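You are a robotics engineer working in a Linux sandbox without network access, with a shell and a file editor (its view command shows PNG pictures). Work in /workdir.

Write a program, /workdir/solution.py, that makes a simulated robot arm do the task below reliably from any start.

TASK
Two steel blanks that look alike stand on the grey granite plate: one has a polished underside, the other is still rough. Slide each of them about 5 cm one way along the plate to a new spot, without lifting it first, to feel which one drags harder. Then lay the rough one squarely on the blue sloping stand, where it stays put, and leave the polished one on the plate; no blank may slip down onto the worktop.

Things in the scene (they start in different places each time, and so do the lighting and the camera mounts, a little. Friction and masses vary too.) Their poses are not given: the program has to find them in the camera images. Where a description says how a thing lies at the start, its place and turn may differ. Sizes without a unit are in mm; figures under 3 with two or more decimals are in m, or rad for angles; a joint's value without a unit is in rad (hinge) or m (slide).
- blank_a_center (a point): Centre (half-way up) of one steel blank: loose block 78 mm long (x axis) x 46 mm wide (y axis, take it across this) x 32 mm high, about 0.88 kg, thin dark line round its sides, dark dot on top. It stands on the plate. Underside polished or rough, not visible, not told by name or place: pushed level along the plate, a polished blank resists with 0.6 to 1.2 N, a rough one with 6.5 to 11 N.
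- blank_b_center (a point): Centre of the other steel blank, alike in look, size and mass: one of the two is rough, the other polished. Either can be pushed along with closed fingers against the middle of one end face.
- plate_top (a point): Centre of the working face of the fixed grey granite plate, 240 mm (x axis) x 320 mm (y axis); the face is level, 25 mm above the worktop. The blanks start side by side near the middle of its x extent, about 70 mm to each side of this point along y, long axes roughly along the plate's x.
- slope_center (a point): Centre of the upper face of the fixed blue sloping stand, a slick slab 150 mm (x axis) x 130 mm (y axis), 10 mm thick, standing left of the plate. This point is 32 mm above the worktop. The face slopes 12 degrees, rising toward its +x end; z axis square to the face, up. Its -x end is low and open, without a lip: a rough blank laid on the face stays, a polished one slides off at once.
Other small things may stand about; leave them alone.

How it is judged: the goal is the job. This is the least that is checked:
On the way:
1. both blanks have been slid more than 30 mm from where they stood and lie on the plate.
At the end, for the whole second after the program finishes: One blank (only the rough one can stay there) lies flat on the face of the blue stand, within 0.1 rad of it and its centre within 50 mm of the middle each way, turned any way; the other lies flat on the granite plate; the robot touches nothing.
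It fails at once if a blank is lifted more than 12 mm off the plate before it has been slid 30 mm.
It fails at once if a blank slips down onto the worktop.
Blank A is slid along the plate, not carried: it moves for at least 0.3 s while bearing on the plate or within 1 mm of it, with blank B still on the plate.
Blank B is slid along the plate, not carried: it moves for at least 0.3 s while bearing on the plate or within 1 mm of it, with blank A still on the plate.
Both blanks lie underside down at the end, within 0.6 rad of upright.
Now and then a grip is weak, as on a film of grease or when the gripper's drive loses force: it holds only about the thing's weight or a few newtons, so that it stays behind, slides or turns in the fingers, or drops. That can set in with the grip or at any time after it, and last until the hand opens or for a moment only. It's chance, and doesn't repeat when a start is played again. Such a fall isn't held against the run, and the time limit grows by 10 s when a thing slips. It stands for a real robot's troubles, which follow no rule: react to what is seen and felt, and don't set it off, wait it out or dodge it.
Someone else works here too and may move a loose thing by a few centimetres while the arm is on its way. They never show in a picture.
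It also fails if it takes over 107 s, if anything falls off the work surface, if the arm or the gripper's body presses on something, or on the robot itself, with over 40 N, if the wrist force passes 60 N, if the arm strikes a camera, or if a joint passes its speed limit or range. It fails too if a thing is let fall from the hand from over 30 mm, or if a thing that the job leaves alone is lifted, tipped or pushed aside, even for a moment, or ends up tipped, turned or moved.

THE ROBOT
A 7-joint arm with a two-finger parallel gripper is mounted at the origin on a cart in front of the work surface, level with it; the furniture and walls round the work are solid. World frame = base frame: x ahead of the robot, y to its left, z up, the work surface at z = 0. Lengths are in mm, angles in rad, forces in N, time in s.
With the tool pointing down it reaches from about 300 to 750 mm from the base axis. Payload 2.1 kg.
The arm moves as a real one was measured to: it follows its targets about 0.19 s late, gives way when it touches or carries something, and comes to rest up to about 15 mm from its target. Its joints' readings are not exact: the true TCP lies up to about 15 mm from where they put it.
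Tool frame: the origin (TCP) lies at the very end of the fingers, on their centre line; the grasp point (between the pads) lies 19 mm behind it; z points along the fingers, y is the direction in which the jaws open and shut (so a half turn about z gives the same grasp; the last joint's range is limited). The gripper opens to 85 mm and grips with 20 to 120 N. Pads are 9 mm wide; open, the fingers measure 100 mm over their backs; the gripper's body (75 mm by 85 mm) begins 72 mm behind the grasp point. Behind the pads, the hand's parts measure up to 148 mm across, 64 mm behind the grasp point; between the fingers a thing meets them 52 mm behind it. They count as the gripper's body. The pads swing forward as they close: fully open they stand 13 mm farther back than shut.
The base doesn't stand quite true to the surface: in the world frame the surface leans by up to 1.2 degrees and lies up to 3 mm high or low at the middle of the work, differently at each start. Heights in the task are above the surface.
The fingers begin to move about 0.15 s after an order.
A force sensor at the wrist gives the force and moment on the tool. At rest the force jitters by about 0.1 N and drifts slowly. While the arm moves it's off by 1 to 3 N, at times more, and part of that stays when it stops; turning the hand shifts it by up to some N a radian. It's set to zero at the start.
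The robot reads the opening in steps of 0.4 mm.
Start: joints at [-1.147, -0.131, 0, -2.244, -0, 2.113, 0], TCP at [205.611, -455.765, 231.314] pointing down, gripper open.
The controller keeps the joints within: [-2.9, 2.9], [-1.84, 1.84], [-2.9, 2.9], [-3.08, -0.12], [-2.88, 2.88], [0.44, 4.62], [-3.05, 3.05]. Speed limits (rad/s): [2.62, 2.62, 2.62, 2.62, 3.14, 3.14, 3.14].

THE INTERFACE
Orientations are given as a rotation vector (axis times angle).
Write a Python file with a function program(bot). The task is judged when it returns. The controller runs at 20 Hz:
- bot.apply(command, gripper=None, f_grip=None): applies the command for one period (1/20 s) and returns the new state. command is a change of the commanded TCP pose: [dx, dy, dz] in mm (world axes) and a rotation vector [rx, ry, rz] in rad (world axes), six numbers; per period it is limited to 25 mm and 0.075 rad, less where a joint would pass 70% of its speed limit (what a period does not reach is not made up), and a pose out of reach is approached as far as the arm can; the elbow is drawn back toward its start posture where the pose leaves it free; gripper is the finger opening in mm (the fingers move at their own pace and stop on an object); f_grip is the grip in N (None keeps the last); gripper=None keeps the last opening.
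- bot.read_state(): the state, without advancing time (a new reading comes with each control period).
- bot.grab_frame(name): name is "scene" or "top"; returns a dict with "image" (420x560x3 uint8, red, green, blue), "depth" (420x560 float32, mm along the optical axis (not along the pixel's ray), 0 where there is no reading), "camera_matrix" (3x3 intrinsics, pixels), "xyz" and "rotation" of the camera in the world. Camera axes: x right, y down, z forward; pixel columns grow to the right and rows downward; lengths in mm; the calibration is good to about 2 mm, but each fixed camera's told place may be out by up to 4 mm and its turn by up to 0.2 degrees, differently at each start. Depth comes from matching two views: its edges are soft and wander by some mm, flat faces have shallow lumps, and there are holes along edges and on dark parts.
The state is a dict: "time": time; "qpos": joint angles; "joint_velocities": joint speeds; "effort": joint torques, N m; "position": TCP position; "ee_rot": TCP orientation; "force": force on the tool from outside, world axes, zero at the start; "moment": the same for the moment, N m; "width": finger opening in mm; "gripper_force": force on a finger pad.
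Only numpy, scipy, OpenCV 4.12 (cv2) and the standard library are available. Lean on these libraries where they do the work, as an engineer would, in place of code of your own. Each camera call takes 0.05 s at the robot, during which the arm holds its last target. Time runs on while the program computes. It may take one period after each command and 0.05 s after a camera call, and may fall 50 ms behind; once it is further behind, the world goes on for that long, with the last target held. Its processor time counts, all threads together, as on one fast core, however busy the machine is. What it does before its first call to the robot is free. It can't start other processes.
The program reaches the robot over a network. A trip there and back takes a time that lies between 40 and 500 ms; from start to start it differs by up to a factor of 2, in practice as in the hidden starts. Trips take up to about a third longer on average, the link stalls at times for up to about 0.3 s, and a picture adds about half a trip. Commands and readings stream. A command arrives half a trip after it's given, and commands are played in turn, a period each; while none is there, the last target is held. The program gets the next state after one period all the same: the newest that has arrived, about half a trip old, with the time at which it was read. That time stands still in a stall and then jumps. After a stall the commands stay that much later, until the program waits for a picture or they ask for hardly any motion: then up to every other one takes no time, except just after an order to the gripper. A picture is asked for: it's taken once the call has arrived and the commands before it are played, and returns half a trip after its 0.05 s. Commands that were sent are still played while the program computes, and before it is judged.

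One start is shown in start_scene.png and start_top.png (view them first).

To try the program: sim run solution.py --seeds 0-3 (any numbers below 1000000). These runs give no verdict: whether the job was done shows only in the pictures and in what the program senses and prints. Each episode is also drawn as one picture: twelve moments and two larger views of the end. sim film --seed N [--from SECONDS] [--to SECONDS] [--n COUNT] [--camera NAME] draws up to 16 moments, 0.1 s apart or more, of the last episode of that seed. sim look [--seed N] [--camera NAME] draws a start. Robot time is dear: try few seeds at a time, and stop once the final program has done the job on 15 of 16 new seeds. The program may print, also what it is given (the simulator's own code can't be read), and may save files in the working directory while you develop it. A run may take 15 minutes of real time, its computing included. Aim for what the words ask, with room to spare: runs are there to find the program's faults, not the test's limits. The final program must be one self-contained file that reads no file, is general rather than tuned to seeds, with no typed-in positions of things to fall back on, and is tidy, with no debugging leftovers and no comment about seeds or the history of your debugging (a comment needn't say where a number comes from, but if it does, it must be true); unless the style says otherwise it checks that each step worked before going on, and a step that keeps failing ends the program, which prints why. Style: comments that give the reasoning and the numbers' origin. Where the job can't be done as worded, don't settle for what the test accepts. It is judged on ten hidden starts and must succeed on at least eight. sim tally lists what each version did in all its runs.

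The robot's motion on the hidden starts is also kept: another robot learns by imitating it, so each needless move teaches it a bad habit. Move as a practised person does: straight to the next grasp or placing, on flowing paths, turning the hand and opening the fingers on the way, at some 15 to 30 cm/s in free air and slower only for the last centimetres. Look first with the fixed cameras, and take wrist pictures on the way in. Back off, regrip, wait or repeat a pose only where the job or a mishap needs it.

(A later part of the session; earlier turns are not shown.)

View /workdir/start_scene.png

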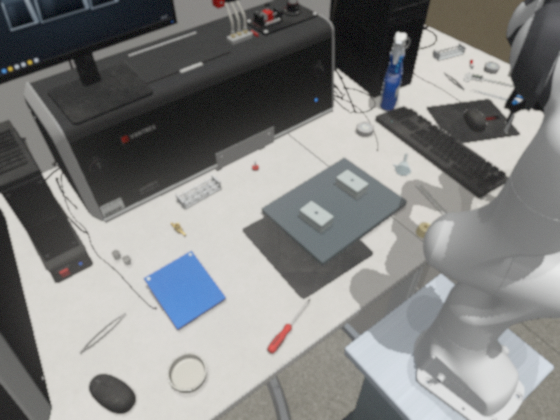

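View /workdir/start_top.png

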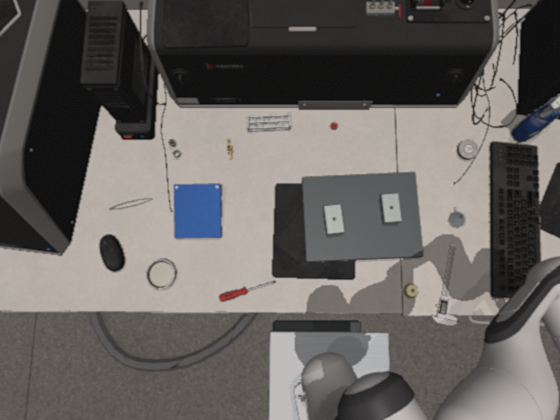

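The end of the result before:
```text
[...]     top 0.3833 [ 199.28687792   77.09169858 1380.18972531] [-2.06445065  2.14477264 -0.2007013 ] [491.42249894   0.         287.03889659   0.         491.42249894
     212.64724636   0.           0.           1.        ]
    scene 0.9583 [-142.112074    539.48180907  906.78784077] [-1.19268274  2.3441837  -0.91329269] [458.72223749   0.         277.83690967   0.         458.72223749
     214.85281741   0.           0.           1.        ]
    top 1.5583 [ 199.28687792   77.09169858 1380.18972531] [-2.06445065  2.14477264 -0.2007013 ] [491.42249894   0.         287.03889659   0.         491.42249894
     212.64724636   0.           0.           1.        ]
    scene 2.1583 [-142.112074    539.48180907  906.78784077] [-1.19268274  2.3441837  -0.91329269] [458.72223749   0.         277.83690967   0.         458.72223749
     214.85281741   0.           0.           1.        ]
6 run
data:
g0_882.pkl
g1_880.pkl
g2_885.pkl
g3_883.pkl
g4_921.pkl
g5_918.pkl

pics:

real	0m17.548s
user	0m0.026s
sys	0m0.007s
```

```bash
cd /workdir; cat > v.py <<'E'
import numpy as np, pickle, glob, cv2
from scipy.spatial.transform import Rotation as R
def cloud(f):
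    K=f['camera_matrix'];d=f['depth'];v,u=np.indices(d.shape)
    p=np.stack([(u-K[0,2])/K[0,0]*d,(v-K[1,2])/K[1,1]*d,d],-1)
    return p@R.from_rotvec(f['rotation']).as_matrix().T+f['xyz']
if __name__=='__main__':
  rows=[];rows2=[]
  for fn in sorted(glob.glob('data/g*.pkl')):
    o=pickle.load(open(fn,'rb'))
    for n,rr,sl in (('top0',rows,np.s_[140:300,140:460]),('scene0',rows2,np.s_[140:340,120:440])):
        f=o[n];P=cloud(f)
        z=cv2.applyColorMap(np.clip((P[...,2]+15)*3,0,255).astype(np.uint8),cv2.COLORMAP_TURBO);z[f['depth']==0]=0
        rr.append(cv2.resize(np.hstack([f['image'][...,::-1][sl],z[sl]]),None,fx=2.5,fy=2.5,interpolation=cv2.INTER_NEAREST))
  cv2.imwrite('t.png',np.vstack(rows[:4]));cv2.imwrite('s.png',np.vstack(rows2[:3]))
E
python3 v.py
```

View /workdir/t.png

View /workdir/s.png

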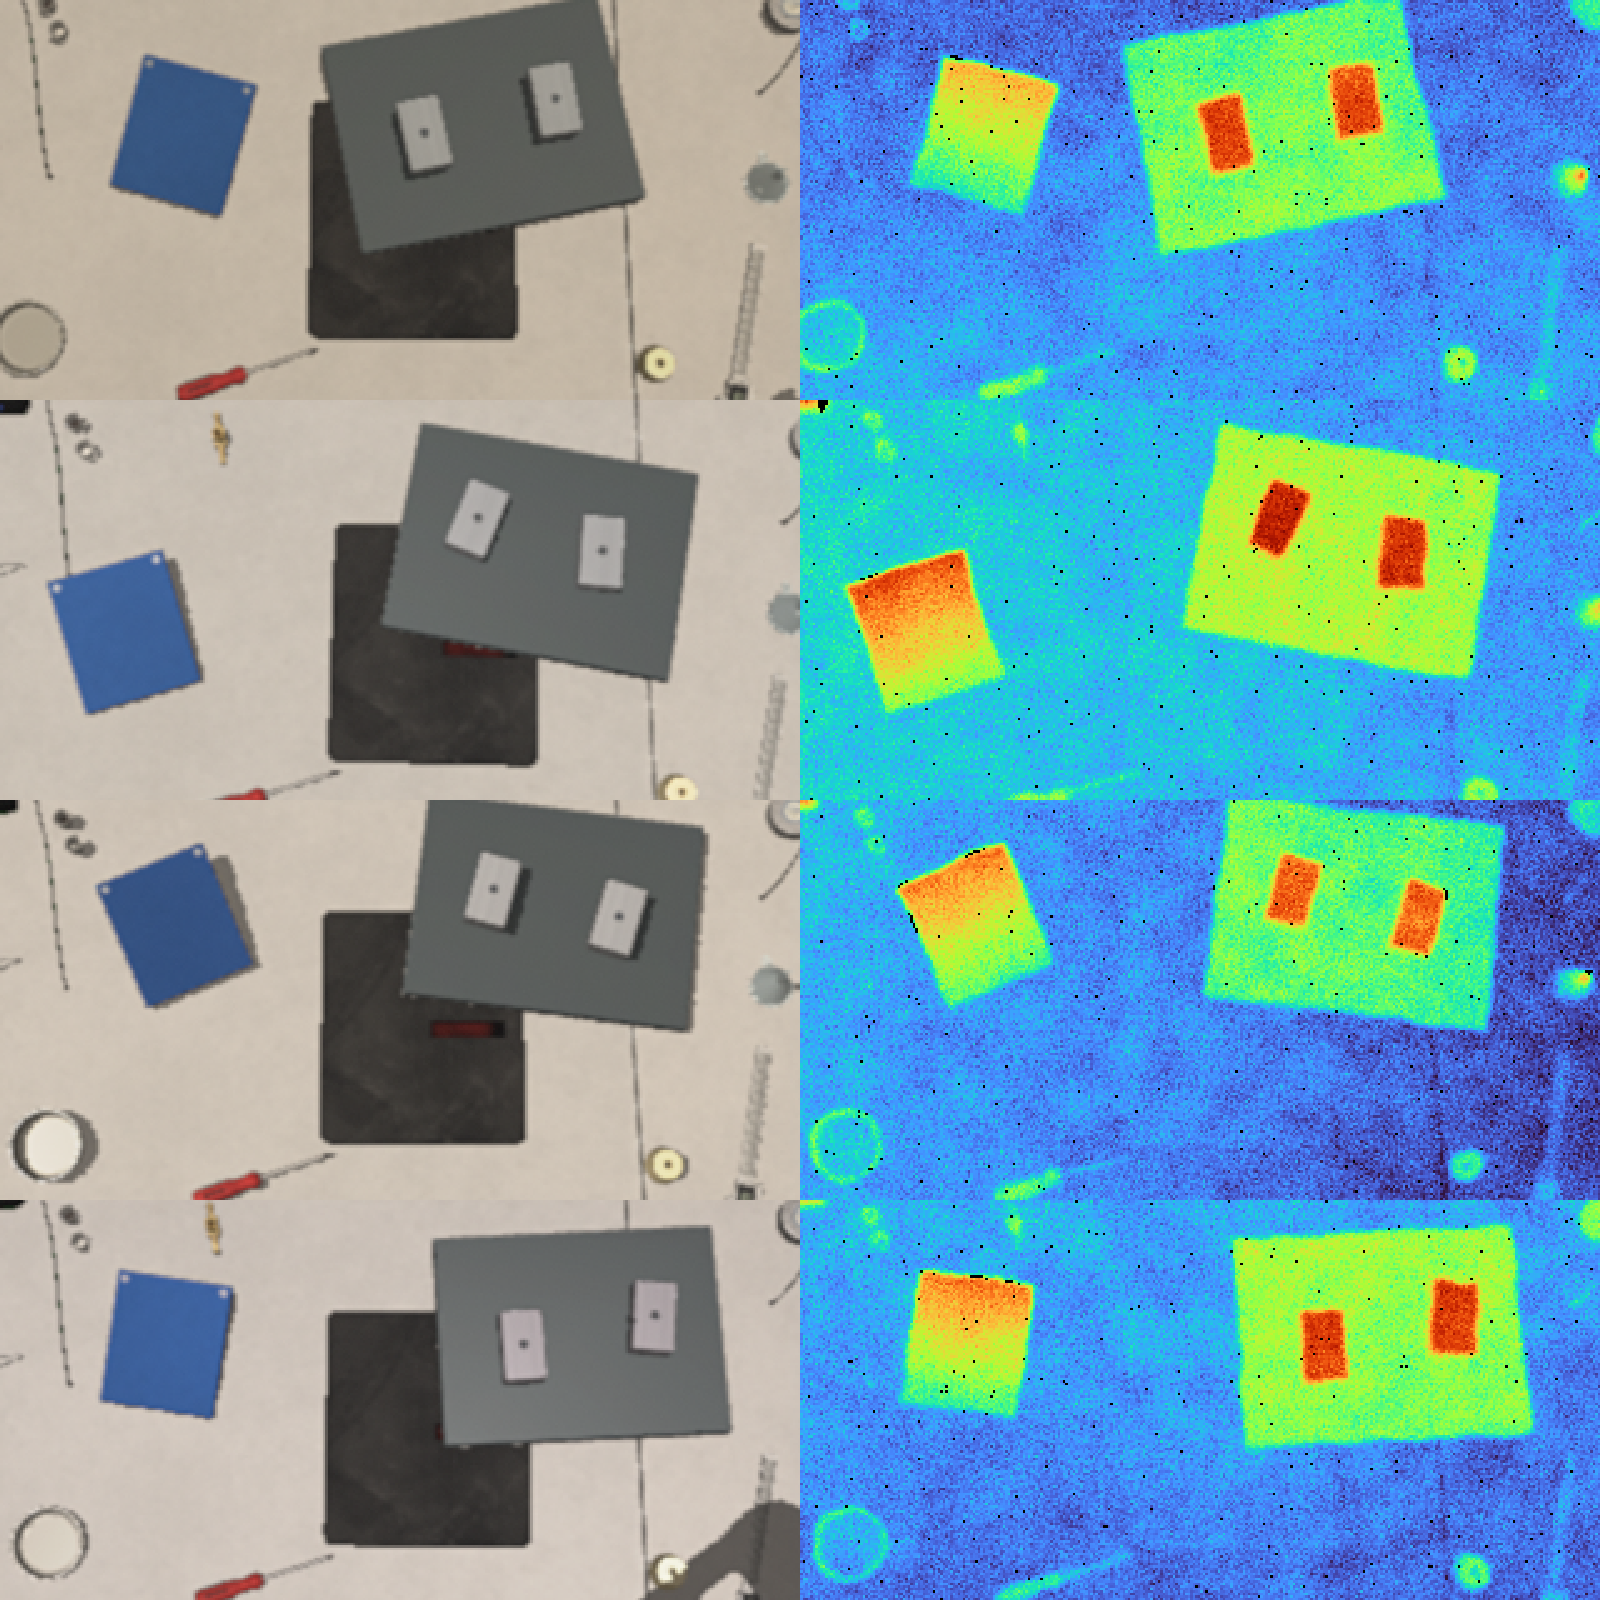

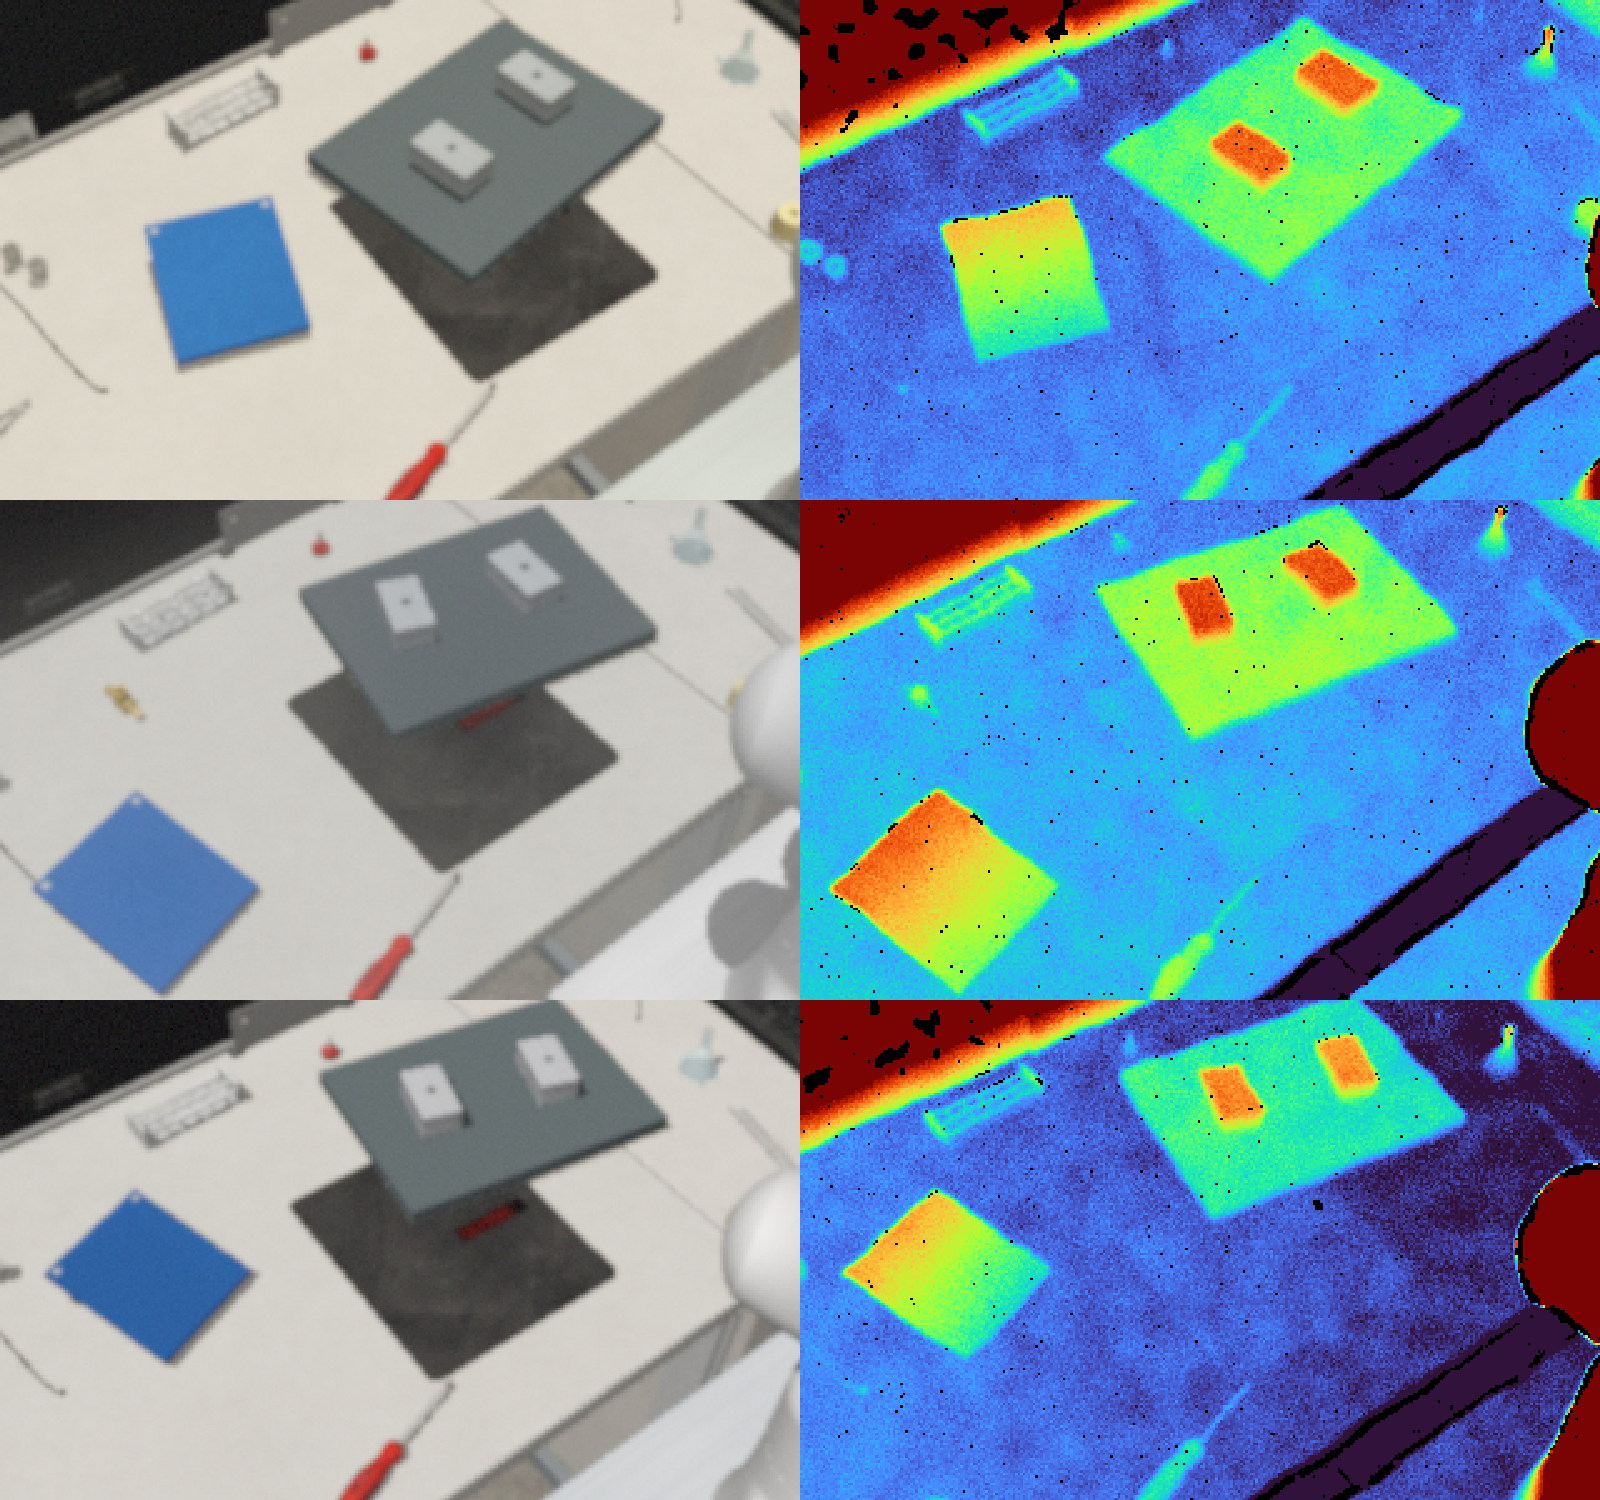

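```bash
cd /workdir; cat > p0.py <<'E'
import numpy as np, pickle, glob, cv2
from v import cloud
for fn in sorted(glob.glob('data/g*.pkl')):
    o=pickle.load(open(fn,'rb'))
    for n in ('top0','top1','scene0','scene1'):
        f=o[n];P=cloud(f);ok=f['depth']>0
        reg=ok&(P[...,0]>280)&(P[...,0]<740)&(abs(P[...,1]-100)<500)
        Q=P[reg];c=np.zeros(3)
        for tol in (15,10,6,5):
            A=np.c_[Q[:,:2]-[500,0],np.ones(len(Q))];m=abs(Q[:,2]-A@c)<tol
            c=np.linalg.lstsq(A[m],Q[m,2],rcond=None)[0]
        H=P[...,2]-(P[...,0]-500)*c[0]-P[...,1]*c[1]-c[2]
        s='%s %s sd %.1f'%(n,np.round(c*[1000,1000,1],1),np.std(Q[m,2]-A[m]@c))
        for lo,hi,amin in ((18,32,4000),(49,65,200)):
            m=cv2.morphologyEx((reg&(H>lo)&(H<hi)).astype(np.uint8),cv2.MORPH_CLOSE,np.ones((3,3)))
            k,l,st,_=cv2.connectedComponentsWithStats(m)
            for i in range(1,k):
                if st[i,4]>amin:
                    mm=(l==i)&ok;r=cv2.minAreaRect(P[mm][:,:2].astype(np.float32))
                    if abs(r[0][1])<300 and r[0][0]<700: s+=' | %.0f %.0f %.0fx%.0f a%.1f h%.1f'%(*r[0],*r[1],r[2],np.median(H[mm]))
        print(s)
    f=o['top0'];P=cloud(f)
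    m=(P[...,2]>80)&(abs(P[...,1])<450)&(P[...,0]>450)&(f['depth']>0)
    print('machine',np.percentile(P[m][:,0],[0.1,1]),np.percentile(P[m&(P[...,0]<850)][:,2],[50,99]))
E
python3 p0.py
cat > e1.py <<'E'
import numpy as np, pickle, os
from scipy.spatial.transform import Rotation as R
def program(bot):
    s=bot.read_state(); log=[];fr=[]
    p=s['position'].copy(); r=R.from_rotvec(s['ee_rot'])
    def down(y): return R.from_euler('z',y)*R.from_rotvec([np.pi,0,0])
    def go(p1,r1,T,g=None,hold=0):
        nonlocal p,r
        p0,r0=p.copy(),r;dv=(r1*r0.inv()).as_rotvec();n=int(T*20)
        for i in range(1,n+hold+1):
            u=min(i/n,1);u=u**3*(10-15*u+6*u*u)
            pn=p0+(np.array(p1)-p0)*u;rn=R.from_rotvec(dv*u)*r0
            s=bot.apply(np.r_[pn-p,(rn*r.inv()).as_rotvec()],gripper=g);p,r=pn,rn
            log.append((p.copy(),r.as_rotvec(),s))
    def snap():
        fr.append((bot.grab_frame('scene'),bot.grab_frame('top'),bot.read_state(),len(log)))
    snap()
    go([450,-150,100],down(0),2.5,0,20);snap()
    go([500,-150,100],down(0),1.5,0,20);snap()
    go([450,0,100],down(0),1.2,14,20);snap()
    go([450,0,80],down(0),1.0,14,20);snap()
    go([570,0,90],down(0),1.2,85,20);snap()
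    go([480,380,100],down(0),2.5,46,20);snap()
    pickle.dump((log,fr),open('data/e%d.pkl'%len(os.listdir('data')),'wb'))
E
sim run e1.py --seeds 0-1; ls data pics
```

```text
top0 [-19.6   0.8  -1.3] sd 2.5 | 529 -37 245x321 a10.1 h24.4 | 545 -114 77x49 a8.3 h56.7 | 510 28 78x46 a11.8 h57.0
top1 [-19.7   0.9  -1.4] sd 2.4 | 531 -36 247x322 a10.8 h24.5 | 545 -114 78x48 a11.1 h56.0 | 509 28 78x46 a10.5 h57.1
scene0 [-18.    0.3  -2.9] sd 2.1 | 535 -40 245x328 a10.2 h24.5 | 551 -118 80x56 a6.1 h55.1 | 516 28 79x49 a11.8 h55.0
scene1 [-17.9   0.5  -2.9] sd 2.1 | 535 -40 245x327 a10.3 h24.6 | 551 -116 84x53 a8.1 h55.9 | 515 27 80x49 a13.3 h54.8
machine [784.28369406 786.90440146] [241.36163626 315.73919399]
top0 [-1.8 10.6  5.3] sd 2.4 | 532 -83 321x246 a78.9 h24.2 | 558 -10 43x77 a65.6 h56.8 | 518 -145 45x78 a81.8 h54.9
top1 [-1.8 10.4  5.3] sd 2.5 | 531 -83 322x245 a78.9 h24.3 | 560 -11 47x78 a67.6 h57.0 | 521 -144 48x73 a83.9 h55.7
scene0 [-4.6 13.7  1.8] sd 2.0 | 526 -83 325x250 a79.0 h24.5 | 513 -142 48x81 a86.7 h54.1 | 552 -8 43x84 a69.1 h54.4
scene1 [-4.4 13.4  1.8] sd 2.0 | 526 -84 329x252 a79.2 h24.3 | 513 -143 48x82 a81.5 h54.6 | 551 -7 43x84 a70.6 h53.9
machine [773.69990272 788.69337158] [249.63890574 330.40607498]
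top0 [ 3.5 14.9 -2.2] sd 2.5 | 556 -117 321x244 a80.9 h23.9 | 573 -46 44x75 a73.9 h54.5 | 537 -184 43x79 a72.2 h55.7
top1 [ 3.7 15.  -2.3] sd 2.5 | 558 -119 323x247 a80.6 h24.3 | 572 -45 45x76 a71.4 h54.2 | 537 -182 44x82 a69.4 h55.5
scene0 [ 4.7 16.5 -8. ] sd 2.1 | 557 -114 326x254 a80.6 h24.4 | 534 -179 46x81 a69.4 h56.2 | 569 -42 46x82 a71.3 h55.6
scene1 [ 4.6 16.2 -7.9] sd 2.1 | 556 -116 329x251 a81.2 h24.2 | 535 -181 49x88 a70.3 h56.6 | 571 -43 44x87 a72.2 h56.1
machine [787.48157464 791.67303094] [245.09757923 328.28116644]
top0 [17.2  2.4  1.2] sd 2.5 | 526 -140 242x323 a2.0 h24.4 | 535 -216 48x79 a82.6 h55.4 | 507 -71 75x47 a4.1 h55.3
top1 [16.8  2.5  1.3] sd 2.5 | 526 -139 245x324 a1.5 h24.5 | 535 -217 50x77 a81.9 h55.6 | 510 -71 78x45 a4.4 h55.2
scene0 [21.1  1.7  1.8] sd 2.1 | 529 -134 246x325 a1.6 h23.8 | 541 -211 45x86 a83.8 h54.3 | 508 -65 78x50 a5.7 h55.1
scene1 [20.   1.7  1.6] sd 2.1 | 530 -135 245x329 a2.6 h24.0 | 539 -210 47x82 a81.7 h54.0 | 509 -65 81x48 a1.6 h55.9
machine [771.1867908  783.96338639] [260.86579877 331.25470192]
top0 [-4.1 17.1 -4.6] sd 2.5 | 552 -63 325x248 a85.3 h24.9 | 538 6 44x75 a73.4 h57.0 | 528 -121 44x79 a81.2 h55.9
top1 [-3.  16.5 -4.5] sd 2.5 | 553 -64 326x246 a84.7 h24.5 | 538 5 42x76 a72.8 h57.2 | 526 -122 47x79 a79.5 h55.6
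scene0 [-1.  14.6  0.3] sd 2.0 | 556 -61 326x247 a85.2 h23.8 | 530 -118 47x78 a80.0 h54.5 | 544 8 48x83 a74.7 h54.8
scene1 [-1.3 14.7  0.2] sd 2.1 | 557 -60 324x250 a85.3 h23.9 | 533 -119 48x86 a81.3 h55.2 | 543 9 45x82 a71.9 h54.8
machine [783.46097772 787.35333223] [244.20184154 323.09017466]
top0 [-16.   -3.9   2.8] sd 2.5 | 542 -48 322x245 a80.2 h24.1 | 557 17 45x83 a77.6 h55.9 | 544 -119 45x74 a70.4 h56.2
top1 [-15.5  -3.7   3. ] sd 2.5 | 541 -48 322x243 a80.4 h24.0 | 557 17 45x83 a77.6 h56.1 | 547 -119 46x74 a73.7 h55.3
scene0 [-13.8  -5.1   7.1] sd 2.0 | 546 -45 323x248 a81.1 h24.2 | 548 -115 46x84 a72.8 h54.6 | 559 24 50x81 a77.6 h55.4
scene1 [-14.2  -4.6   7. ] sd 2.1 | 546 -46 323x247 a80.5 h24.2 | 549 -116 49x84 a73.5 h56.0 | 560 23 50x84 a78.5 h55.6
machine [780.69842152 783.99663935] [248.04065103 319.20308406]
seed 0: ran (24.11 s)
  peaks (forces smoothed over 0.04 s; joint_speed as a share of its limit): {'wrist_N': 1.08, 'joint_speed': 0.24}
seed 1: ran (22.87 s)
  peaks (forces smoothed over 0.04 s; joint_speed as a share of its limit): {'wrist_N': 1.08, 'joint_speed': 0.24}
seed 0 drawn, picture: /workdir/pics/film_8_0.png
seed 1 drawn, picture: /workdir/pics/film_8_1.png
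2 run
data:
e6.pkl
e7.pkl
g0_882.pkl
g1_880.pkl
g2_885.pkl
g3_883.pkl
g4_921.pkl
g5_918.pkl

pics:
film_8_0.png
film_8_1.png
```

```bash
cd /workdir; cat > p1.py <<'E'
import numpy as np, pickle, glob, cv2
from v import cloud,R
np.set_printoptions(precision=1,suppress=True,linewidth=200)
def proj(f,p):
    q=(np.array(p)-f['xyz'])@R.from_rotvec(f['rotation']).as_matrix();q=q@f['camera_matrix'].T;return q[...,:2]/q[...,2:]
log,fr=pickle.load(open('data/e6.pkl','rb'))
rows=[]
for sc,tp,s,i in fr[1:]:
    row=[]
    for f in (sc,tp):
        u,v=proj(f,s['position']);a,b=int(u)-40,int(v)-50;sl=np.s_[b:b+80,a:a+80]
        P=cloud(f)
        z=cv2.applyColorMap(np.clip((P[...,2])*1.2,0,255).astype(np.uint8),cv2.COLORMAP_TURBO);z[f['depth']==0]=0
        for im in (f['image'][...,::-1],z):
            im=cv2.resize(im[sl],None,fx=5,fy=5,interpolation=cv2.INTER_NEAREST)
            cv2.circle(im,(int((u-a+.5)*5),int((v-b+.5)*5)),3,(0,0,255),-1);row.append(im)
    rows.append(np.hstack(row))
cv2.imwrite('t.png',np.vstack([rows[i] for i in (0,2,4,5)]))
for p,r,s in log[::3]:
    print('%.2f'%s['time'],p,s['position']-p,(R.from_rotvec(s['ee_rot'])*R.from_rotvec(r).inv()).as_rotvec()*1000,s['force'],s['moment']*10,'%.1f'%s['width'])
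E
python3 p1.py
```

View /workdir/t.png

View /workdir/pics/film_8_0.png

```text
0.72 [ 206.6 -455.9  232.1] [-0. -0.  0.] [-0.   0.  -0.1] [ 0.  -0.  -0.2] [ 0. -0. -0.] 85.5
0.88 [ 207.7 -454.5  231.5] [-1.1 -1.4  0.6] [ 0.  -0.  -5.2] [-0.   0.1 -0.1] [0. 0. 0.] 85.5
1.04 [ 211.9 -449.2  229.2] [-5.4 -6.7  2.9] [ -0.   -0.  -25.2] [-0.  -0.1 -0.1] [-0. -0. -0.] 85.5
1.17 [ 220.6 -438.2  224.5] [-14.  -17.7   7.7] [ -0.1  -0.1 -66.2] [-0.2  0.  -0.2] [-0.1  0.   0. ] 72.1
1.32 [ 234.4 -420.9  217. ] [-26.2 -34.2  15.1] [  -0.4    0.3 -127.3] [-0.1  0.2  0.3] [-0.2  0.3  0. ] 48.1
1.47 [ 252.9 -397.6  207. ] [-40.1 -54.   23.9] [   1.4    2.6 -199.1] [-0.   0.1 -0.2] [-0.4  0.3 -0. ] 27.2
1.61 [ 275.6 -369.2  194.7] [-54.1 -72.9  30.7] [   8.9    9.7 -267.9] [-0.6  1.1 -0.6] [-0.3  0.1 -0. ] 5.9
1.79 [ 301.1 -337.   180.8] [-61.6 -85.8  33.8] [  10.8   16.8 -309.9] [-1.1  0.5  0.4] [-0.5  0.1 -0. ] 0.0
1.94 [ 328.3 -303.   166.1] [-68.8 -96.7  37.6] [   7.2   21.8 -346.8] [ 1.3  1.  -0.3] [-0.5  0.   0.1] 0.0
2.09 [ 355.4 -268.9  151.3] [ -71.5 -101.1   39.8] [   3.7   23.4 -365.5] [ 0.9  0.2 -0.3] [-0.3 -0.2  0.1] 0.0
2.24 [ 381.  -236.7  137.5] [-70.3 -99.3  39.8] [   0.7   22.5 -364.7] [ 1.8  1.3 -0.7] [ 0.  -0.2  0.1] 0.0
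2.38 [ 403.6 -208.3  125.2] [-68.7 -94.5  39.5] [  -2.9   20.9 -356.7] [1.  1.2 0. ] [ 0.3 -0.4  0.1] 0.0
2.53 [ 422.2 -185.   115.1] [-64.5 -84.8  38.9] [  -9.1   16.5 -324.7] [-0.   1.7  0.2] [ 0.4 -0.   0.1] 0.0
2.69 [ 435.9 -167.7  107.7] [-53.7 -68.1  34.7] [ -13.4   11.7 -266.3] [0.7 0.7 0.7] [ 0.6 -0.1  0.2] 0.0
2.84 [ 444.6 -156.7  102.9] [-41.2 -49.2  27.3] [ -10.8    7.5 -205.1] [1.4 0.9 0.1] [ 0.6 -0.3  0.1] 0.0
2.98 [ 448.9 -151.4  100.6] [-30.7 -30.5  18.4] [  -4.7    5.4 -146.8] [ 0.1  1.4 -0.6] [0.8 0.1 0.1] 0.0
3.13 [ 450. -150.  100.] [-19.5 -13.2  10.7] [  2.8   4.5 -90.4] [0.2 1.6 0.3] [0.6 0.  0.2] 0.0
3.28 [ 450. -150.  100.] [-10.7  -2.4   5.8] [  6.1   4.8 -49.5] [ 1.   1.7 -0.5] [ 0.4 -0.   0.2] 0.0
3.43 [ 450. -150.  100.] [-5.5  3.4  3.1] [  8.    5.7 -27.4] [0.9 1.4 0.1] [ 0.4 -0.   0.2] 0.0
3.58 [ 450. -150.  100.] [-3.7  4.8  2.1] [  9.    6.5 -19.6] [ 0.7  1.5 -0.6] [0.3 0.1 0.3] 0.0
3.74 [ 450. -150.  100.] [-3.6  3.9  2.1] [  9.1   6.2 -18.1] [ 0.7  1.4 -0.3] [0.1 0.3 0.3] 0.0
3.88 [ 450. -150.  100.] [-3.6  3.4  2.2] [  9.1   6.  -17.9] [ 0.5  1.4 -0.4] [0.1 0.3 0.2] 0.0
4.03 [ 450. -150.  100.] [-3.6  3.5  2.2] [  9.2   6.  -17.7] [ 0.1  1.4 -0.3] [0.1 0.3 0.2] 0.0
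4.17 [ 450. -150.  100.] [-3.5  3.7  2.2] [  9.3   5.9 -17.4] [ 0.4  1.5 -0.4] [0.1 0.3 0.3] 0.0
5.14 [ 450.4 -150.   100. ] [-3.9  3.8  2.2] [  9.5   5.8 -17.2] [ 0.3  1.3 -0.2] [0.1 0.3 0.2] 0.0
5.30 [ 452.9 -150.   100. ] [-6.4  3.8  2.2] [  9.5   5.8 -17.2] [ 0.3  1.4 -0.3] [0.1 0.3 0.2] 0.0
5.44 [ 458.2 -150.   100. ] [-11.6   3.8   2.2] [  9.5   5.8 -17.3] [ 0.3  1.3 -0.1] [0.1 0.3 0.2] 0.0
5.60 [ 465.9 -150.   100. ] [-18.7   3.8   2.4] [  9.4   5.1 -16.7] [-0.   1.5 -0.2] [0.1 0.4 0.3] 0.0
5.72 [ 475. -150.  100.] [-26.1   3.8   2.8] [  9.1   3.8 -15.2] [-0.1  1.1 -0.4] [0.1 0.5 0.2] 0.0
5.90 [ 484.1 -150.   100. ] [-29.2   3.7   3.4] [  8.5  -0.3 -10.1] [-0.2  1.5 -0.1] [0.1 0.5 0.2] 0.0
6.04 [ 491.8 -150.   100. ] [-29.3   3.6   3.8] [ 8.3 -4.8 -4.5] [0.5 0.8 0.3] [0.1 0.6 0.2] 0.0
6.18 [ 497.1 -150.   100. ] [-25.4   3.4   3.8] [ 8.4 -9.8  1.7] [0.4 1.2 0.1] [0.1 0.6 0.2] 0.0
6.33 [ 499.6 -150.   100. ] [-18.4   3.1   3.5] [  8.6 -14.5   5.8] [ 0.2  1.2 -0.4] [0.1 0.6 0.2] 0.0
6.50 [ 500. -150.  100.] [-8.5  2.9  2.6] [  8.6 -19.    7.3] [ 0.8  0.8 -0.2] [0.  0.5 0.1] 0.0
6.64 [ 500. -150.  100.] [-2.6  2.8  1.8] [  8.8 -21.2   7.6] [0.6 1.2 0.1] [0.  0.4 0.3] 0.0
6.79 [ 500. -150.  100.] [0.8 2.5 1. ] [  9.  -22.1   7.7] [ 0.6  1.2 -0.2] [0.  0.5 0.2] 0.0
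6.94 [ 500. -150.  100.] [1.7 2.2 0.6] [  8.8 -22.    7.7] [ 0.7  1.4 -0. ] [0.  0.5 0.2] 0.0
7.09 [ 500. -150.  100.] [1.8 2.  0.6] [  8.1 -21.8   7.6] [0.7 1.2 0. ] [0.1 0.6 0.3] 0.0
7.25 [ 500. -150.  100.] [1.8 1.8 0.6] [  7.5 -21.6   7.6] [0.4 1.1 0. ] [0.1 0.6 0.2] 0.0
7.38 [ 500. -150.  100.] [1.8 1.7 0.5] [  6.9 -21.4   7.7] [0.4 1.1 0.1] [0.1 0.6 0.2] 0.0
8.32 [ 500.  -149.9  100. ] [1.7 1.3 0.5] [  5.  -20.8   8. ] [0.5 1.1 0.2] [0.  0.7 0.2] 0.0
8.47 [ 498.2 -144.7  100. ] [ 3.5 -3.9  0.5] [  5.  -20.8   8. ] [0.6 1.  0.2] [0.  0.6 0.2] 0.0
8.63 [ 492.4 -127.2  100. ] [  9.3 -21.4   0.5] [  5.  -20.8   8. ] [0.4 1.1 0.3] [0.  0.6 0.2] 0.0
8.78 [482.7 -98.  100. ] [ 19.2 -50.    0.5] [  4.8 -20.7   8.6] [ 0.5  1.  -0. ] [-0.2  0.7  0.2] 13.8
8.91 [471.1 -63.3 100. ] [ 31.7 -80.7   0.4] [  5.  -20.4   8.7] [-0.1  0.2 -0.2] [-0.5  0.5  0.2] 14.2
9.08 [460.5 -31.5 100. ] [ 40.1 -94.3  -3.5] [ 8.4 -9.9  8.4] [ 1.2 -0.4 -0.2] [-0.8  0.   0.2] 14.2
9.22 [453.2  -9.7 100. ] [ 39.5 -87.3  -6.6] [11.3  4.2 10.8] [ 1.9  1.  -0.1] [-0.2 -0.1  0.3] 14.2
9.38 [450.3  -0.8 100. ] [ 31.  -60.4  -6.5] [ 9.7 15.3 15.4] [ 0.   0.6 -0.4] [0.3 0.  0.2] 14.2
9.54 [450.   0. 100.] [ 17.9 -26.8  -4.5] [ 3.2 21.3 20. ] [0.3 2.3 0.1] [1.  0.2 0.2] 14.2
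9.67 [450.   0. 100.] [ 10.1 -10.2  -3.2] [-1.9 21.2 21.6] [ 0.6  1.8 -0.1] [1.  0.2 0.1] 14.2
9.84 [450.   0. 100.] [ 4.4 -1.5 -2.1] [-5.8 19.5 20.9] [0.3 1.5 0.1] [0.8 0.3 0.2] 14.2
9.97 [450.   0. 100.] [ 3.4 -1.5 -1.8] [-6.4 18.7 19.4] [ 0.2  1.2 -0.4] [0.5 0.2 0.2] 14.2
10.12 [450.   0. 100.] [ 3.4 -2.7 -1.8] [-6.2 18.5 16.7] [0.6 1.1 0.2] [ 0.3 -0.   0.2] 14.2
10.28 [450.   0. 100.] [ 3.4 -3.1 -1.8] [-5.9 18.4 15.7] [ 0.8  1.  -0.1] [0.3 0.  0.2] 14.2
10.44 [450.   0. 100.] [ 3.4 -2.8 -1.8] [-5.6 18.4 16.1] [0.8 1.1 0.2] [ 0.3 -0.   0.3] 14.2
11.39 [450.    0.   99.8] [ 3.4 -2.5 -1.5] [-4.8 18.2 16.4] [ 1.   1.2 -0.1] [0.3 0.  0.2] 14.2
11.51 [450.    0.   97.9] [ 3.4 -2.5  0.4] [-4.8 18.2 16.4] [ 0.9  1.2 -0.1] [ 0.3 -0.   0.2] 14.2
11.68 [450.    0.   93.7] [ 3.4 -2.5  4.6] [-4.8 18.2 16.3] [ 0.9  1.1 -0.2] [0.3 0.1 0.3] 14.2
11.83 [450.    0.   88.1] [ 3.4 -2.6 10. ] [-4.6 17.5 16.2] [0.8 1.  0.1] [ 0.3 -0.   0.2] 14.2
11.99 [450.    0.   83.3] [ 3.  -2.5 13.8] [-4.4 15.5 15.9] [0.9 0.8 0. ] [0.3 0.  0.2] 14.2
12.12 [450.    0.   80.5] [ 2.2 -2.5 14.9] [-4.3 12.8 15.4] [ 0.8  1.1 -0.1] [0.3 0.1 0.2] 14.2
12.29 [450.   0.  80.] [ 1.  -2.2 11.6] [-3.7  9.8 14.8] [0.5 1.1 0.5] [0.3 0.  0.2] 14.2
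12.43 [450.   0.  80.] [ 0.4 -2.   7.4] [-2.6  9.7 14.3] [0.3 0.8 0.4] [0.3 0.  0.1] 14.2
12.58 [450.   0.  80.] [ 0.3 -1.8  3.9] [-1.6 11.1 13.9] [ 0.6  1.5 -0. ] [0.3 0.1 0.3] 14.2
12.72 [450.   0.  80.] [ 0.1 -1.8  2.7] [-1.2 12.  13.7] [0.3 1.2 0.1] [0.3 0.1 0.2] 14.2
12.87 [450.   0.  80.] [ 0.2 -1.8  2.6] [-1.2 11.9 13.6] [0.3 1.3 0.2] [0.3 0.1 0.2] 14.2
13.04 [450.   0.  80.] [ 0.2 -1.7  2.6] [-1.1 11.9 13.6] [0.4 1.3 0.2] [0.3 0.1 0.2] 14.2
13.18 [450.   0.  80.] [ 0.2 -1.7  2.7] [-1.1 11.9 13.6] [0.4 1.3 0.2] [0.2 0.1 0.2] 14.2
14.12 [450.1   0.   80. ] [ 0.1 -1.6  2.7] [-0.9 11.9 13.5] [0.5 1.4 0.2] [0.3 0.1 0.2] 14.2
14.29 [454.3   0.   80.4] [-4.1 -1.6  2.3] [-0.9 11.9 13.5] [0.5 1.5 0.2] [0.3 0.1 0.2] 14.2
14.45 [468.3   0.   81.5] [-18.1  -1.6   1.1] [-0.9 11.8 13.5] [0.3 1.3 0.2] [0.3 0.1 0.2] 14.2
14.60 [491.6   0.   83.5] [-41.2  -1.7  -0.8] [-0.9 11.2 13.4] [ 0.5  1.5 -0. ] [0.3 0.2 0.3] 29.9
14.75 [519.3   0.   85.8] [-66.2  -1.5  -2.3] [-0.7  7.8 13.1] [-0.1  1.  -0.5] [0.3 1.  0.2] 52.4
14.90 [544.8   0.   87.9] [-77.6  -1.   -1.2] [ 0.6 -5.5 12.5] [-0.1  0.8  0.2] [0.3 1.2 0.3] 74.9
15.04 [562.3   0.   89.4] [-71.9  -0.2   1.1] [  3.1 -23.2  11.7] [-0.   1.   0.1] [0.2 0.8 0.2] 85.1
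15.17 [569.4   0.   89.9] [-56.5   0.4   3. ] [  5.9 -28.   11. ] [ 0.4  0.8 -0.1] [0.1 0.6 0.2] 85.1
15.34 [570.   0.  90.] [-27.4   0.9   4.7] [  9.5 -27.4  10.1] [ 1.   0.7 -0.3] [0.1 0.2 0.3] 85.1
15.49 [570.   0.  90.] [-9.1  1.1  3.8] [ 11.6 -25.2   9.6] [1.1 0.9 0.1] [0.1 0.  0.3] 85.1
15.63 [570.   0.  90.] [-0.5  1.2  1.6] [ 12.5 -22.9   9.4] [ 0.7  0.9 -0.3] [0.  0.2 0.2] 85.1
15.78 [570.   0.  90.] [1.8 1.3 0. ] [ 12.5 -21.    9.6] [ 0.4  1.3 -0.5] [0.  0.5 0.3] 85.1
15.95 [570.   0.  90.] [ 1.9  1.3 -0.1] [ 12.1 -20.5   9.9] [ 0.1  1.2 -0.1] [0.1 0.6 0.2] 85.1
16.10 [570.   0.  90.] [ 2.   1.3 -0.1] [ 11.7 -20.5  10. ] [0.1 1.1 0. ] [0.1 0.6 0.1] 85.1
16.23 [570.   0.  90.] [ 2.   1.2 -0.1] [ 11.4 -20.5  10. ] [-0.   1.2  0. ] [0.  0.5 0.2] 85.1
17.23 [569.9   0.2  90. ] [ 2.1  0.7 -0.1] [ 10.  -20.4  10.1] [-0.   1.1  0. ] [0.1 0.6 0.1] 85.1
17.38 [569.2   3.3  90.1] [ 2.8 -2.3 -0.2] [ 10.  -20.5  10.1] [0.1 1.3 0. ] [0.1 0.5 0.2] 85.1
17.54 [567.1  12.1  90.3] [  4.9 -11.1  -0.4] [ 10.  -20.4  10.1] [0.  1.2 0.1] [0.  0.6 0.3] 85.1
17.69 [563.3  28.3  90.7] [  8.7 -27.   -0.8] [  9.9 -20.4  10.5] [ 0.3  1.2 -0.3] [-0.1  0.5  0.2] 65.4
17.85 [557.6  52.3  91.4] [ 14.3 -47.7  -1.5] [ 10.  -20.   10.3] [0.9 0.9 0. ] [-0.3  0.5  0.2] 46.1
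18.00 [550.2  83.5  92.2] [ 21.3 -70.3  -2.4] [ 10.3 -19.2   9.7] [0.6 0.6 0.1] [-0.4  0.5  0.2] 46.1
18.15 [541.4 120.6  93.2] [ 29.2 -91.2  -3.4] [ 11.5 -17.9   8.7] [0.8 0.8 0. ] [-0.5  0.4  0.2] 46.1
18.30 [531.7 161.6  94.3] [  35.8 -106.1   -5.4] [ 15.2 -14.9   8.1] [ 1.   1.1 -0. ] [-0.5  0.2  0.2] 46.1
18.45 [521.6 204.2  95.4] [  39.2 -114.4   -7.6] [ 19.3 -10.    8.2] [0.5 1.1 0.1] [-0.3  0.2  0.2] 46.1
18.59 [511.7 246.   96.5] [  40.6 -118.9   -8.3] [21.5 -8.   9.1] [ 0.2  1.5 -0.3] [-0.1  0.2  0.1] 46.1
18.75 [502.6 284.7  97.5] [  37.9 -112.6   -7.8] [23.7 -8.4 10.1] [0.6 1.1 1.3] [0.1 0.  0.2] 46.1
18.89 [494.7 318.   98.4] [  32.  -105.9   -7.7] [24.6 -8.1 10.9] [-0.2  1.1  0.8] [0.2 0.3 0.2] 46.1
19.04 [488.4 344.6  99.1] [ 23.6 -92.4  -4.7] [24.4 -8.4 11.4] [-0.2  1.  -0.2] [0.3 0.6 0.2] 46.1
19.20 [483.9 363.4  99.6] [ 15.6 -72.7   0.3] [ 24.6 -10.1  11.4] [-0.1  1.   0.2] [0.3 0.5 0.2] 46.1
19.33 [481.3 374.6  99.9] [ 10.3 -55.5   2.5] [ 25.1 -10.3  11.1] [0.3 1.1 0.2] [0.5 0.6 0.1] 46.1
19.48 [480.2 379.3 100. ] [  5.3 -35.5   2.8] [25.4 -9.  10.5] [ 0.1  1.1 -0.1] [0.4 0.5 0.2] 46.1
19.63 [480. 380. 100.] [  0.9 -15.9   2.1] [26.2 -6.7  9.9] [ 0.2  1.4 -0. ] [0.4 0.4 0.2] 46.1
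19.79 [480. 380. 100.] [-1.6 -3.1  1.5] [27.4 -4.4  9.7] [ 0.9  1.  -0. ] [0.5 0.4 0.2] 46.1
19.94 [480. 380. 100.] [-1.7  1.6  1.1] [26.8 -4.2  9.6] [0.5 1.4 0. ] [0.3 0.3 0.1] 46.1
20.10 [480. 380. 100.] [-0.4  1.6  0.8] [24.6 -5.6  8.8] [ 0.3  1.3 -0.4] [0.1 0.3 0.1] 46.1
20.24 [480. 380. 100.] [0.6 0.6 0.7] [22.4 -7.3  7.6] [ 0.3  1.1 -0.1] [0.1 0.3 0.2] 46.1
20.40 [480. 380. 100.] [1.1 0.1 0.6] [20.3 -8.9  7.5] [ 0.4  1.1 -0.3] [0.1 0.3 0.2] 46.1
20.55 [480. 380. 100.] [ 1.3 -0.1  0.5] [ 18.3 -10.4   8. ] [ 0.6  1.  -0. ] [0.2 0.3 0.2] 46.1
```

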